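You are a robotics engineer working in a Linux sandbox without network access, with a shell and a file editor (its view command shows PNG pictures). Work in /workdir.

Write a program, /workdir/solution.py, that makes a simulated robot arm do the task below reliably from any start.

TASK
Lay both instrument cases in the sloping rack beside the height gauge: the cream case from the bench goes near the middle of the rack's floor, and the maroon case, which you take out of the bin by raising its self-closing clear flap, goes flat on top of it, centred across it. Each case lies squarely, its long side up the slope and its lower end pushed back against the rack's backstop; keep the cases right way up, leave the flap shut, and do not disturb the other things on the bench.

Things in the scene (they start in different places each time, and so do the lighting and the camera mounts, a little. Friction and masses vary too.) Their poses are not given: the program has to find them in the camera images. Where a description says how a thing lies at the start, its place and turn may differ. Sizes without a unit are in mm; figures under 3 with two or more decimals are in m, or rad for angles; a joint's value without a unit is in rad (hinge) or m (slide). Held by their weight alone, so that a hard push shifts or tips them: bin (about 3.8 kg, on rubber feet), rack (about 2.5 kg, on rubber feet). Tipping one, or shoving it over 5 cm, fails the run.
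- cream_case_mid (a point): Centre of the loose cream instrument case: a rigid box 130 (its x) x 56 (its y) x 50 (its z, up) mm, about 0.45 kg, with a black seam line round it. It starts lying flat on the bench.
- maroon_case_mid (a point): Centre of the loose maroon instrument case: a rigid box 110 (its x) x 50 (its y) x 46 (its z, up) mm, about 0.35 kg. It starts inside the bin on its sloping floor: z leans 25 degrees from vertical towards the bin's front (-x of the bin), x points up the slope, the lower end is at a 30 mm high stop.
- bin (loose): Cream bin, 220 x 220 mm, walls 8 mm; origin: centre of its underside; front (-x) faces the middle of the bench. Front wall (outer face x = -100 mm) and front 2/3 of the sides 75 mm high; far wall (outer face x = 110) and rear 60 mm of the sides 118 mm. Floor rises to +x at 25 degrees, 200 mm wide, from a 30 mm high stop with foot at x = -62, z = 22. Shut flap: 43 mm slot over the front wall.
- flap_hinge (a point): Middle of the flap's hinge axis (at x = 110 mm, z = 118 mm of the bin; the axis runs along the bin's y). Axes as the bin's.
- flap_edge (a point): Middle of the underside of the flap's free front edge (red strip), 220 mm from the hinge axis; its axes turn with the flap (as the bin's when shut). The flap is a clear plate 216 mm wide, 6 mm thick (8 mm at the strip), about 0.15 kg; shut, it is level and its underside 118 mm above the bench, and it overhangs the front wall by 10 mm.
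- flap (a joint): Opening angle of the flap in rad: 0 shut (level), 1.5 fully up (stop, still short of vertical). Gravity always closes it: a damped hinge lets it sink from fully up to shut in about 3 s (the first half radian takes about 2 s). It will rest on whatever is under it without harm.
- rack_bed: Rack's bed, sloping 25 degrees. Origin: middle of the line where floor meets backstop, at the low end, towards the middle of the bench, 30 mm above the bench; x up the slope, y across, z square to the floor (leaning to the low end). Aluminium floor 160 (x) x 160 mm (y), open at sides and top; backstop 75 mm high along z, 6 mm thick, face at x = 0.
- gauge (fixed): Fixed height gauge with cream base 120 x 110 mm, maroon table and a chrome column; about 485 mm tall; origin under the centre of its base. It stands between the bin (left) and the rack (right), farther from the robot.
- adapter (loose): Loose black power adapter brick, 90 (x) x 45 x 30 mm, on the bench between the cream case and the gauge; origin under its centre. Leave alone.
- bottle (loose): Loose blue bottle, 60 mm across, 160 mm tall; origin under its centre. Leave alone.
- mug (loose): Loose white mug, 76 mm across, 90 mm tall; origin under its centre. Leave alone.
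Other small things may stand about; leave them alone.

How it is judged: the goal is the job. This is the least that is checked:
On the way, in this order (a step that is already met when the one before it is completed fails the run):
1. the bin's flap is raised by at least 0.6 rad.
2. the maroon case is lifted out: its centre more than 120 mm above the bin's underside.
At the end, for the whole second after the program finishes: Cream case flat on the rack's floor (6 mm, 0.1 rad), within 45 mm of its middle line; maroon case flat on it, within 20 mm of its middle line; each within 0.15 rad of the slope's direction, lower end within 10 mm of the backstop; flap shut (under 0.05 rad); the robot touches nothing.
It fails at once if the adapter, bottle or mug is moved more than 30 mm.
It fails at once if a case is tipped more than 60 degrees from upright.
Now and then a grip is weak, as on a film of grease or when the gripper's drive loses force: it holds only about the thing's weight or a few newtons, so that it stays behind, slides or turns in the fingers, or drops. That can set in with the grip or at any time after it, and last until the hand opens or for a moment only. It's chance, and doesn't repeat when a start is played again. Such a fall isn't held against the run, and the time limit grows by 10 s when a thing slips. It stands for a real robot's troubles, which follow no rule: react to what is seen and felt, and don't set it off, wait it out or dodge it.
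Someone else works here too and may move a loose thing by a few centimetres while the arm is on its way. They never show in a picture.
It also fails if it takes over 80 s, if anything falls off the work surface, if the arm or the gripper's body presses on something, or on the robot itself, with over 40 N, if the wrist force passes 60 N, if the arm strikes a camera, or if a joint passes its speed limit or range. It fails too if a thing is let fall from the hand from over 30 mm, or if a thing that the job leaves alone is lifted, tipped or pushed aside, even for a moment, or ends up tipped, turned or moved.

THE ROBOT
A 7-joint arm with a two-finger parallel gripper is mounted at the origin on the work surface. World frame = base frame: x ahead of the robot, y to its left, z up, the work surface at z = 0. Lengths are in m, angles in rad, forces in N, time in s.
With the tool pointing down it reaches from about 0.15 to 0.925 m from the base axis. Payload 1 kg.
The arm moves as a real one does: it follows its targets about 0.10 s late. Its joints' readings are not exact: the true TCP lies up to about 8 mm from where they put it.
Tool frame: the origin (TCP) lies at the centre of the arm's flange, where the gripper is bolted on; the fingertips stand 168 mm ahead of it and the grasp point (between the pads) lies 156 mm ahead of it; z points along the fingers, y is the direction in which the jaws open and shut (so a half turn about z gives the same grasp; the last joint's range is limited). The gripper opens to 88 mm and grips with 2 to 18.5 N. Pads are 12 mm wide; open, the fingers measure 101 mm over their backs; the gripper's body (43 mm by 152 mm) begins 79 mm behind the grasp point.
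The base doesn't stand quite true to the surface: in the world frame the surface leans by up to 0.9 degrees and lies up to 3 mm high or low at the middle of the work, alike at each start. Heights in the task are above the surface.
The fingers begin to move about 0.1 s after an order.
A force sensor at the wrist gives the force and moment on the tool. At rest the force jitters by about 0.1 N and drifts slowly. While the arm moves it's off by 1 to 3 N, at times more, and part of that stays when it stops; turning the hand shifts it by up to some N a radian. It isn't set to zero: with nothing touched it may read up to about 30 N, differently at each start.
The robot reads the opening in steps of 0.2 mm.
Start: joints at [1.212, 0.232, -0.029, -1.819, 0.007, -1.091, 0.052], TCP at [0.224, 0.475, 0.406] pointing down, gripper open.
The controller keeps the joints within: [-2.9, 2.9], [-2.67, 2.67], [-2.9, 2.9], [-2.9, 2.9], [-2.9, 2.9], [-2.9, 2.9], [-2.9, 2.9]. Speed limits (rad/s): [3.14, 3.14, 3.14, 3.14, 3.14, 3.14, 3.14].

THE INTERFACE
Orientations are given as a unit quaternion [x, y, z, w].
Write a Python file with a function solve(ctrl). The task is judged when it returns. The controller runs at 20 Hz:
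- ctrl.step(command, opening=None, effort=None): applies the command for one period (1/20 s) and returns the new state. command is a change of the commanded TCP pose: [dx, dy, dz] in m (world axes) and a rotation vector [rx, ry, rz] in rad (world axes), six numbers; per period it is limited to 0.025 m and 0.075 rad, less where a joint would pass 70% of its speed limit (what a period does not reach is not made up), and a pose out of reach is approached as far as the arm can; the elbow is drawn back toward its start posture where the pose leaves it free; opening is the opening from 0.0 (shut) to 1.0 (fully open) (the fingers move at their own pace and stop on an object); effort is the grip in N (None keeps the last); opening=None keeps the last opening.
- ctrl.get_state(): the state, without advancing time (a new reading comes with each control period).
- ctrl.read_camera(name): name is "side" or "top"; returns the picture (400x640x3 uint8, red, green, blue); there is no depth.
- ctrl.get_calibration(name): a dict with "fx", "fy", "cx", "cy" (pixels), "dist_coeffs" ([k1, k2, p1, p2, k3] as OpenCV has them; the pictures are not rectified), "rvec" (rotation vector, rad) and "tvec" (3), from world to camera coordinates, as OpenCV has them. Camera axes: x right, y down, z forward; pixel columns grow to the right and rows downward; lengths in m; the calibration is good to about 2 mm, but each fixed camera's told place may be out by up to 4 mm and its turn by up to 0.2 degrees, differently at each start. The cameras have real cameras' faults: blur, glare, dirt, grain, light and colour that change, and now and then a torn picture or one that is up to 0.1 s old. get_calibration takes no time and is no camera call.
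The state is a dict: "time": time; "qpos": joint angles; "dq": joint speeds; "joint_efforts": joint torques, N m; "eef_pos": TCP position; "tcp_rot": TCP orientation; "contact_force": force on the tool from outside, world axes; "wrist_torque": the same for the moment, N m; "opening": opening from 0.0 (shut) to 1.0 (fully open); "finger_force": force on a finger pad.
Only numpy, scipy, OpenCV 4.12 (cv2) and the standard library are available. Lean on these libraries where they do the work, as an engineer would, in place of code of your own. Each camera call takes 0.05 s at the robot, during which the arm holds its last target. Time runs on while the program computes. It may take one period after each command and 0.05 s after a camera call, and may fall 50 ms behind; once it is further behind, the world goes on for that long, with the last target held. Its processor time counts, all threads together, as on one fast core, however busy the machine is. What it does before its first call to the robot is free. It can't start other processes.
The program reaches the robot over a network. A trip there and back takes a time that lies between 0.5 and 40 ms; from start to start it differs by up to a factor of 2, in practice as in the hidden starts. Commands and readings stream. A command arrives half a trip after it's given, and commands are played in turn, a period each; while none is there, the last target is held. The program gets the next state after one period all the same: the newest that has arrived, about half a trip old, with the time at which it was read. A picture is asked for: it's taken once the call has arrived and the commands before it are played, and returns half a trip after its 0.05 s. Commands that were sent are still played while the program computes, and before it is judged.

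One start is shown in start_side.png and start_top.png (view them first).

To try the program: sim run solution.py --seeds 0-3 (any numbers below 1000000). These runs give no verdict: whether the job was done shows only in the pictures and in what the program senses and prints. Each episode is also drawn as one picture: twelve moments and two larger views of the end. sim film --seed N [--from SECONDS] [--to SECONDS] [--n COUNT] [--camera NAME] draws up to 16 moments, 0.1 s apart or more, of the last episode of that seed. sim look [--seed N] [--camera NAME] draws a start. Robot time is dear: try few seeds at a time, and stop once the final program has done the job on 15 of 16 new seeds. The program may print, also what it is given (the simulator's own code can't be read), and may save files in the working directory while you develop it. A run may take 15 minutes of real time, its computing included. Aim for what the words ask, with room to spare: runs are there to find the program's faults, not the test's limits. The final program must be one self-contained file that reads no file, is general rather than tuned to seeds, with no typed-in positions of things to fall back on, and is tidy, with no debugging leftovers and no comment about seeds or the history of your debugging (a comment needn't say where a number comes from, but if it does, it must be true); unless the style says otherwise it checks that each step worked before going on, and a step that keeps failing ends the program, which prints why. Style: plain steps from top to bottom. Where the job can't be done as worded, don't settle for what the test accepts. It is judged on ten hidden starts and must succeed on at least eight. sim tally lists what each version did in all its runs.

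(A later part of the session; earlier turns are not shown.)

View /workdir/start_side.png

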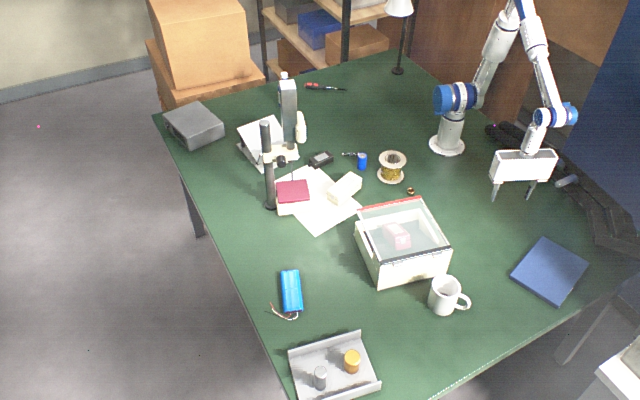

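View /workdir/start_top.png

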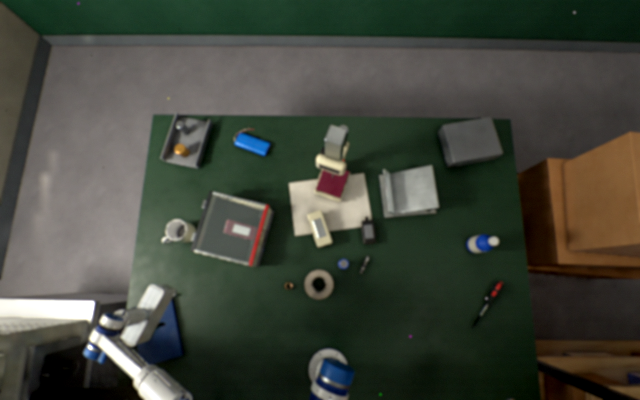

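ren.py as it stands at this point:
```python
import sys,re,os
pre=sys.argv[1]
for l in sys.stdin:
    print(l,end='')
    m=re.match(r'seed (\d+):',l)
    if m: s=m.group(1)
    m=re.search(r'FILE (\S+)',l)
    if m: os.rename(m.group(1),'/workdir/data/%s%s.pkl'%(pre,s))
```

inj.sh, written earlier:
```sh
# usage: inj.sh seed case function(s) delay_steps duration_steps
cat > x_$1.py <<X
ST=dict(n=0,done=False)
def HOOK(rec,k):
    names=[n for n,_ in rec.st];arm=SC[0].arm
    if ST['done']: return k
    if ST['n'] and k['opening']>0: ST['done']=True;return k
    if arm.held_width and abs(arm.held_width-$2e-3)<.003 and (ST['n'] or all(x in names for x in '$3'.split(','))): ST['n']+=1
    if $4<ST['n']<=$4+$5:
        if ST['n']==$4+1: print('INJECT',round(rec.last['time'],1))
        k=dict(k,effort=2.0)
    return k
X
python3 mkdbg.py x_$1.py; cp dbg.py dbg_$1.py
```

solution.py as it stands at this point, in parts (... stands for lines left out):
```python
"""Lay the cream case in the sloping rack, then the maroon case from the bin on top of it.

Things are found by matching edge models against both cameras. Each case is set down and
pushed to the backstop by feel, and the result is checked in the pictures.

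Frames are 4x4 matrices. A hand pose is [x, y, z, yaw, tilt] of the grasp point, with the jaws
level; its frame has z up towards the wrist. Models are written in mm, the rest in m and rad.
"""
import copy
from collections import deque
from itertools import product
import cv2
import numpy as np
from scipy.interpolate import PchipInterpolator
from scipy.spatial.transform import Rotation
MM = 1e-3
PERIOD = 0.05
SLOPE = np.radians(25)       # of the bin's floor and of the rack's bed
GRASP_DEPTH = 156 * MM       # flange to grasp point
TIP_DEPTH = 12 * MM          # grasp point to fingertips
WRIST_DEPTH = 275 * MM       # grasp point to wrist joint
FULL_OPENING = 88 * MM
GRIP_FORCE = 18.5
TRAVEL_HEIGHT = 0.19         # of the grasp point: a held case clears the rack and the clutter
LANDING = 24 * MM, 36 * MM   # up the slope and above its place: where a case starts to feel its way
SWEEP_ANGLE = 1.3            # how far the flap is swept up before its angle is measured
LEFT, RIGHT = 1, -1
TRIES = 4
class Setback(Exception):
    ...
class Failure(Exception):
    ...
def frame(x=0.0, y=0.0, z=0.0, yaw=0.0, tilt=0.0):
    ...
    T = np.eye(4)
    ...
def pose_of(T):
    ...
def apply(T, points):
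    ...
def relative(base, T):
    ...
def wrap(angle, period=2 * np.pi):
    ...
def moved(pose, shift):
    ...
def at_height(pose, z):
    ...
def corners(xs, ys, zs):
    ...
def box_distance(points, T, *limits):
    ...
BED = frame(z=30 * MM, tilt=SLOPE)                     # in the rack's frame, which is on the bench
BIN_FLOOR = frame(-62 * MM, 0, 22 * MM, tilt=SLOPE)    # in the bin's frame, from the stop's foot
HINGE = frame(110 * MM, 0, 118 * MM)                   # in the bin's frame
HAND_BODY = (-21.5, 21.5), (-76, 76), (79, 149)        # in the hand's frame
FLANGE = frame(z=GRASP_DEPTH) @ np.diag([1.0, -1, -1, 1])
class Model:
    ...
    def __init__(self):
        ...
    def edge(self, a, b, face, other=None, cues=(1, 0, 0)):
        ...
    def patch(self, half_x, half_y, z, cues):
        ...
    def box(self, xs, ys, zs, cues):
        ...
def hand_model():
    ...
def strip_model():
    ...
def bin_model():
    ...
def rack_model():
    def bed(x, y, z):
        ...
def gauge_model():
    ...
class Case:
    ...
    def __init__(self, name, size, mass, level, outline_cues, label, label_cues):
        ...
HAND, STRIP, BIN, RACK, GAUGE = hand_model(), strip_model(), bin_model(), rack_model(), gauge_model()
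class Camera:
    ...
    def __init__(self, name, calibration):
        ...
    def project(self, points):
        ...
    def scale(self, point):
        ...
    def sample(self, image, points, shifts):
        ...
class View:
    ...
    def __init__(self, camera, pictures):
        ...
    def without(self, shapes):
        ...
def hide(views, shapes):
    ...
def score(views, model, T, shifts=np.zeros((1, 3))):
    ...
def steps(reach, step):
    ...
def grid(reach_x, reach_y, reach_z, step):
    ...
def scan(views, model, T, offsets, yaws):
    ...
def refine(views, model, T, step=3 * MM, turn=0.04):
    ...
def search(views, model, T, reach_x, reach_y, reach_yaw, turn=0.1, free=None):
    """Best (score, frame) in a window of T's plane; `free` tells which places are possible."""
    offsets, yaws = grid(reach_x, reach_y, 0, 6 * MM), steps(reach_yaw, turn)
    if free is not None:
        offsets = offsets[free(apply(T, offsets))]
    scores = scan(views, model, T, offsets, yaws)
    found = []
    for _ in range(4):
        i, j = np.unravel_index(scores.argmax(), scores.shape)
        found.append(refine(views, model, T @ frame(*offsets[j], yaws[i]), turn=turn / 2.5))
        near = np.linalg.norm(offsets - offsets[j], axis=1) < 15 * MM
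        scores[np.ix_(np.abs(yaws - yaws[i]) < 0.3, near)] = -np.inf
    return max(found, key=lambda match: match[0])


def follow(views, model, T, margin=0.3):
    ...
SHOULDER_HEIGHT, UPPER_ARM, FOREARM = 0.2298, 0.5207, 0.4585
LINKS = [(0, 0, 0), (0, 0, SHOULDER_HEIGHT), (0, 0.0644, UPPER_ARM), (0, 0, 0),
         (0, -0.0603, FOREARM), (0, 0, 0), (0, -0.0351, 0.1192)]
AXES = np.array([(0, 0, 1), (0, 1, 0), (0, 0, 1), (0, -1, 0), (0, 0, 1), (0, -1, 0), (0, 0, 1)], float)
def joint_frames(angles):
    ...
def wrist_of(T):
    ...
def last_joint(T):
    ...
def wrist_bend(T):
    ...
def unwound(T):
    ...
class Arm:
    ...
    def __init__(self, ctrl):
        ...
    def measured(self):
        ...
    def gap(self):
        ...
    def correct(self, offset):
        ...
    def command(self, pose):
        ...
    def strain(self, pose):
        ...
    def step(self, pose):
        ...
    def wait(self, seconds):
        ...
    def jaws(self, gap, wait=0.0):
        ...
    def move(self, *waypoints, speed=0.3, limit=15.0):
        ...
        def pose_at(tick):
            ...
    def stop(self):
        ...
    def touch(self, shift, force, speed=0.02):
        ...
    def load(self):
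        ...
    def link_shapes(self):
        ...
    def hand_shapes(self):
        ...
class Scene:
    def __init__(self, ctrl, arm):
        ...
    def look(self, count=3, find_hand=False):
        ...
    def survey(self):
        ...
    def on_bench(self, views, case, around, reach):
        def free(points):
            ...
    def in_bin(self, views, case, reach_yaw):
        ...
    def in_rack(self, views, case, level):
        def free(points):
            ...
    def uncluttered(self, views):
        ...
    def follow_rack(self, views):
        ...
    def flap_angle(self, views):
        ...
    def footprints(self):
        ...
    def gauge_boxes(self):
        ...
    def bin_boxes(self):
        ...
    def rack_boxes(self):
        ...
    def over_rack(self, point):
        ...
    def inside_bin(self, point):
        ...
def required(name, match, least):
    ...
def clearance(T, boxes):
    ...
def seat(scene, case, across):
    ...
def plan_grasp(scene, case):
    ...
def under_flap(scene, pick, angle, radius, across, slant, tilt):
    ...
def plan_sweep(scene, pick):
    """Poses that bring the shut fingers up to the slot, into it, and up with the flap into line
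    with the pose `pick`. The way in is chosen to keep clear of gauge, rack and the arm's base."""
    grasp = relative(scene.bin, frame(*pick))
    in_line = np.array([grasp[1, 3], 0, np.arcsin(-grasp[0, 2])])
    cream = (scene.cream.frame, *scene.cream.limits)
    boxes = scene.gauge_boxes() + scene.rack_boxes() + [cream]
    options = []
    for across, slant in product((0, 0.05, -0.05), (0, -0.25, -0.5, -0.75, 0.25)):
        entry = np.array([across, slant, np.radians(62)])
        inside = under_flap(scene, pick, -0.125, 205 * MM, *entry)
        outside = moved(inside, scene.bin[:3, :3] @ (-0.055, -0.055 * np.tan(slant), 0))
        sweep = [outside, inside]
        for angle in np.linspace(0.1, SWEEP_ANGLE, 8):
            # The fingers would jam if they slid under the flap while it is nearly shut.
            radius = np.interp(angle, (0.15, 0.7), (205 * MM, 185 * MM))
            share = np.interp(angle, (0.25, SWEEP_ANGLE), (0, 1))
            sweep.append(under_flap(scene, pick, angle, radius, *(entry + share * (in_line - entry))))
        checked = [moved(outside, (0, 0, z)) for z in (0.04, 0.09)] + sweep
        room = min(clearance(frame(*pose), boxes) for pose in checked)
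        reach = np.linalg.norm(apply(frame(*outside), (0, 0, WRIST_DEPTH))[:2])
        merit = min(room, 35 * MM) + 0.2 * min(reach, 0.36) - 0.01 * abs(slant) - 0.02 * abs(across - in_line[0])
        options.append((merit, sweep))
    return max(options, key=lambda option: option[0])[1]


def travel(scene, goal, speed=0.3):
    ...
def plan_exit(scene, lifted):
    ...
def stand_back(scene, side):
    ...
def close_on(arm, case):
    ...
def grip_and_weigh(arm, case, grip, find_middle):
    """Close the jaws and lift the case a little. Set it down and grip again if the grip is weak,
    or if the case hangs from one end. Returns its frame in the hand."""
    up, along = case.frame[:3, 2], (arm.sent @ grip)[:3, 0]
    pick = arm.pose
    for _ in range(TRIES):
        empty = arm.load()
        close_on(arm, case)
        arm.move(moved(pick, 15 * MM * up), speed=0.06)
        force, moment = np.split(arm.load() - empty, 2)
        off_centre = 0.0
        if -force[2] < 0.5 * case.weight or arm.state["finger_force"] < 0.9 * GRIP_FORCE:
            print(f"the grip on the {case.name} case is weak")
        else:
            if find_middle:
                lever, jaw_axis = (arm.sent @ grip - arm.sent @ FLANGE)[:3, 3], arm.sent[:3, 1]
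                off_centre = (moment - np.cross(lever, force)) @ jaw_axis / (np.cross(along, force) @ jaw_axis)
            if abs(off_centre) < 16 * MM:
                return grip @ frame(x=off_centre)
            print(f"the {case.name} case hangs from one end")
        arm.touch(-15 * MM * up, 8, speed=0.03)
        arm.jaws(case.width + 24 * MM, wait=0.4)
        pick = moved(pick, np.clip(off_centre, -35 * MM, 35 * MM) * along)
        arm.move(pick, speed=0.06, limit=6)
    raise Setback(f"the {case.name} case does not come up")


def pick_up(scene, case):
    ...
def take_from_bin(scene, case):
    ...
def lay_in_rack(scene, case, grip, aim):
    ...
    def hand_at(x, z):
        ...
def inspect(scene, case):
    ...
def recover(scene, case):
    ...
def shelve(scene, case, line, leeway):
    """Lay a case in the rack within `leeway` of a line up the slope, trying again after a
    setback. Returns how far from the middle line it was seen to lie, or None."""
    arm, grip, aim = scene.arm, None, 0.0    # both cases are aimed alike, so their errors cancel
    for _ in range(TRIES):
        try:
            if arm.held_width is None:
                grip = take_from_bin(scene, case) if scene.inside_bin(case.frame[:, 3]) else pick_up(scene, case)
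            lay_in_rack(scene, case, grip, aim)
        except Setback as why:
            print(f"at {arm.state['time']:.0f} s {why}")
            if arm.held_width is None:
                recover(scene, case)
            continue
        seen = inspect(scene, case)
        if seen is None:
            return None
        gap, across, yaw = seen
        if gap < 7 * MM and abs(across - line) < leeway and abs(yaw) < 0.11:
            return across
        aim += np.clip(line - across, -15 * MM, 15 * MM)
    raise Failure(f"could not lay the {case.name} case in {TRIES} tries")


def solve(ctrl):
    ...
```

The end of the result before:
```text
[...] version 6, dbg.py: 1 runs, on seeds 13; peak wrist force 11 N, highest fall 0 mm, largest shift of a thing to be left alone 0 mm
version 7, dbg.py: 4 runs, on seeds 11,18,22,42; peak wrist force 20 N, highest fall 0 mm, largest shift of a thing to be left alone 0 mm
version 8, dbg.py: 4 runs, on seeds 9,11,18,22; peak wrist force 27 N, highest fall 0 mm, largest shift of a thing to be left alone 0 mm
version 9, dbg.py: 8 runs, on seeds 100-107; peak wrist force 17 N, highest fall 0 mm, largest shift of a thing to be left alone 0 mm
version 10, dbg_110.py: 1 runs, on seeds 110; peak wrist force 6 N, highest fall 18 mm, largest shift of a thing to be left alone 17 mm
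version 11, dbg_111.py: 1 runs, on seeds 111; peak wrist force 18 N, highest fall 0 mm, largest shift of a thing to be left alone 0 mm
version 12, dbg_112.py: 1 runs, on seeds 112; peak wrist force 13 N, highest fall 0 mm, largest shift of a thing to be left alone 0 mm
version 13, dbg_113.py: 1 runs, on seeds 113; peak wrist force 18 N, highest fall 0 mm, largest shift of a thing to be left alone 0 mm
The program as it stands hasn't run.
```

```bash
cd /workdir && cat ed.py && awk 'length>108 {print FILENAME": "FNR": "length}' solution.py; grep -n "wrap(" solution.py; cat mkdbg.py inj.sh ends.py
```

```text
s=open('solution.py').read()
def rep(a,b):
    global s
    assert s.count(a)==1,(s.count(a),a)
    s=s.replace(a,b)
def between(a,b,new):
    global s
    i=s.index(a);j=s.index(b,i) if b else len(s);s=s[:i]+new+s[j:]
def save(): open('solution.py','w').write(s)
solution.py: 735: 113
solution.py: 797: 111
solution.py: 966: 113
64:def wrap(angle, period=2 * np.pi):
393:    pose[3] = rough + wrap(pose[3] - rough)
425:        pose[3] = self.pose[3] + wrap(pose[3] - self.pose[3])
708:    if abs(wrap(pose[3] - pick[3])) > np.pi / 2:
710:    pose[3] = pick[3] + wrap(pose[3] - pick[3])
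import sys
src=open('solution.py').read()
extra=open(sys.argv[1]).read() if len(sys.argv)>1 else ''
open('dbg.py','w').write(src+'''
import pickle,uuid,traceback,sys
_solve=solve
def HOOK(rec,k): return k
'''+extra+'''
class Rec:
    def __init__(s,c): s.c=c;s.log=[];s.pics=[];s.ev=[];s.last=c.get_state()
    def get_state(s): return s.c.get_state()
    def get_calibration(s,n): return s.c.get_calibration(n)
    def read_camera(s,n):
        p=s.c.read_camera(n);s.pics.append((len(s.log),n,p));return p
    def step(s,cmd,**k):
        f=sys._getframe(1);st=[]
        while f and f.f_code.co_name!='solve': st.append((f.f_code.co_name,f.f_lineno));f=f.f_back
        s.st=st;k=HOOK(s,k)
        r=s.c.step(cmd,**k);s.last=r;s.log.append(dict(r,cmd=np.array(cmd),st=st,pose=SC[0].arm.pose.copy(),off=SC[0].arm.offset.copy(),**{'k_'+a:b for a,b in k.items()}));return r
SC=[]
_init=Scene.__init__
def init(s,c,a): _init(s,c,a);SC[:]=[s]
Scene.__init__=init
_look=Scene.look
def look(s,*a,**k):
    v=_look(s,*a,**k);s.ctrl.ev.append(dict(i=len(s.ctrl.log),off=s.arm.offset.copy(),bin=s.bin,rack=s.rack,gauge=s.gauge,cream=s.cream.frame,maroon=s.maroon.frame,cc=[c.centre.copy() for c in s.cameras]));return v
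Scene.look=look
def solve(c):
    r=Rec(c)
    try: _solve(r)
    except Exception: traceback.print_exc(file=sys.stdout)
    finally:
        print('offsets',[(round(r.log[e['i']-1]['time'],1),(e['off']*1e3).round().astype(int).tolist()) for e in r.ev])
        f='/workdir/data/tmp_%s.pkl'%uuid.uuid4().hex[:8]
        B={}
        for i,n,p in r.pics: B.setdefault((i,n),[]).append(p)
        pickle.dump(dict(log=r.log,pics={k:v[0] if len(v)==1 else (sum(x.astype(np.uint16) for x in v)//len(v)).astype(np.uint8) for k,v in B.items()},ev=r.ev,cal={n:c.get_calibration(n) for n in('top','side')}),open(f,'wb'));print('FILE',f)
''')
# usage: inj.sh seed case function(s) delay_steps duration_steps
cat > x_$1.py <<X
ST=dict(n=0,done=False)
def HOOK(rec,k):
    names=[n for n,_ in rec.st];arm=SC[0].arm
    if ST['done']: return k
    if ST['n'] and k['opening']>0: ST['done']=True;return k
    if arm.held_width and abs(arm.held_width-$2e-3)<.003 and (ST['n'] or all(x in names for x in '$3'.split(','))): ST['n']+=1
    if $4<ST['n']<=$4+$5:
        if ST['n']==$4+1: print('INJECT',round(rec.last['time'],1))
        k=dict(k,effort=2.0)
    return k
X
python3 mkdbg.py x_$1.py; cp dbg.py dbg_$1.py
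import sys,glob,cv2,numpy as np,re
T=[]
for s in sys.argv[1:]:
    f=max(glob.glob(f'pics/film_*_{s}.png'),key=lambda x:int(x.split('_')[1]));im=cv2.imread(f)
    a=cv2.resize(im[810:1000,140:490],None,fx=1.7,fy=1.7,interpolation=cv2.INTER_CUBIC);b=cv2.resize(im[790:980,810:1010],None,fx=1.7,fy=1.7,interpolation=cv2.INTER_CUBIC)
    t=np.hstack([a,b]);cv2.putText(t,s,(4,20),0,.7,(0,255,255),2);T.append(t)
if len(T)%2:T.append(T[0]*0)
cv2.imwrite('pics/ends.png',np.vstack([np.hstack(T[i:i+2]) for i in range(0,len(T),2)]))
```

```bash
cd /workdir && python3 - <<'E'
from ed import *
rep('''def wrap(angle, period=2 * np.pi):
    return (angle + period / 2) % period - period / 2''','''def wrap(angle):
    return (angle + np.pi) % (2 * np.pi) - np.pi''')
rep('''pushed to the backstop by feel, and the result is checked in the pictures.''','''pushed to the backstop by feel; the pictures check the result unless glare hides the case.''')
rep('''        merit = min(room, 35 * MM) + 0.2 * min(reach, 0.36) - 0.01 * abs(slant) - 0.02 * abs(across - in_line[0])
        options.append((merit, sweep))''','''        detour = 0.01 * abs(slant) + 0.02 * abs(across - in_line[0])
        options.append((min(room, 35 * MM) + 0.2 * min(reach, 0.36) - detour, sweep))''')
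rep('''                off_centre = (moment - np.cross(lever, force)) @ jaw_axis / (np.cross(along, force) @ jaw_axis)''','''                unexplained = (moment - np.cross(lever, force)) @ jaw_axis
                off_centre = unexplained / (np.cross(along, force) @ jaw_axis)''')
rep('''                grip = take_from_bin(scene, case) if scene.inside_bin(case.frame[:, 3]) else pick_up(scene, case)''','''                fetch = take_from_bin if scene.inside_bin(case.frame[:, 3]) else pick_up
                grip = fetch(scene, case)''')
rep('''        offsets = offsets[free(apply(T, offsets))]
''','''        offsets = offsets[free(apply(T, offsets))]
    if not len(offsets):
        return -np.inf, T
''')
save()
E
python3 mkdbg.py; sim run dbg.py --seeds 18,120 | python3 ren.py run
```

```text
seed 18: ran (57.44 s, 1.53 s of it while the program computed)
  peaks (forces smoothed over 0.04 s; joint_speed as a share of its limit): {'wrist_N': 16.09, 'joint_speed': 0.45}; upsets: ['cream_case was moved 35 mm at 3.9 s']
  printed:
    the cream case has been moved
    the cream case hangs from one end
    cream case: felt home, but too pale to see
    maroon case: -3 mm from the backstop, 5 mm from the middle line, turned 0.02 rad
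    done
    offsets [(0.9, [0, 0, 0]), (5.4, [-3, -1, -5]), (8.0, [0, 0, 0]), (10.6, [3, 7, 3]), (20.0, [0, 0, 0]), (28.8, [0, 0, 0]), (34.4, [0, 5, 2]), (38.5, [3, 7, 5]), (47.1, [0, 0, 0]), (55.5, [0, 0, 0]), (56.1, [0, 0, 0])]
    FILE /workdir/data/tmp_7e7cf3f8.pkl
seed 120: ran (47.73 s, 1.23 s of it while the program computed)
  peaks (forces smoothed over 0.04 s; joint_speed as a share of its limit): {'wrist_N': 10.6, 'joint_speed': 0.51}
  printed:
    cream case: felt home, but too pale to see
    maroon case: -2 mm from the backstop, 10 mm from the middle line, turned 0.03 rad
    done
    offsets [(0.9, [0, 0, 0]), (5.0, [1, -7, 1]), (10.9, [0, 0, 0]), (19.9, [0, 0, 0]), (25.0, [5, -4, 5]), (29.1, [2, -1, 6]), (37.2, [0, 0, 0]), (45.8, [0, 0, 0]), (46.4, [0, 0, 0])]
    FILE /workdir/data/tmp_5ee96d4f.pkl
seed 18 drawn, picture: /workdir/pics/film_86_18.png
seed 120 drawn, picture: /workdir/pics/film_86_120.png
2 run
```

View /workdir/pics/film_86_18.png

View /workdir/pics/film_86_120.png

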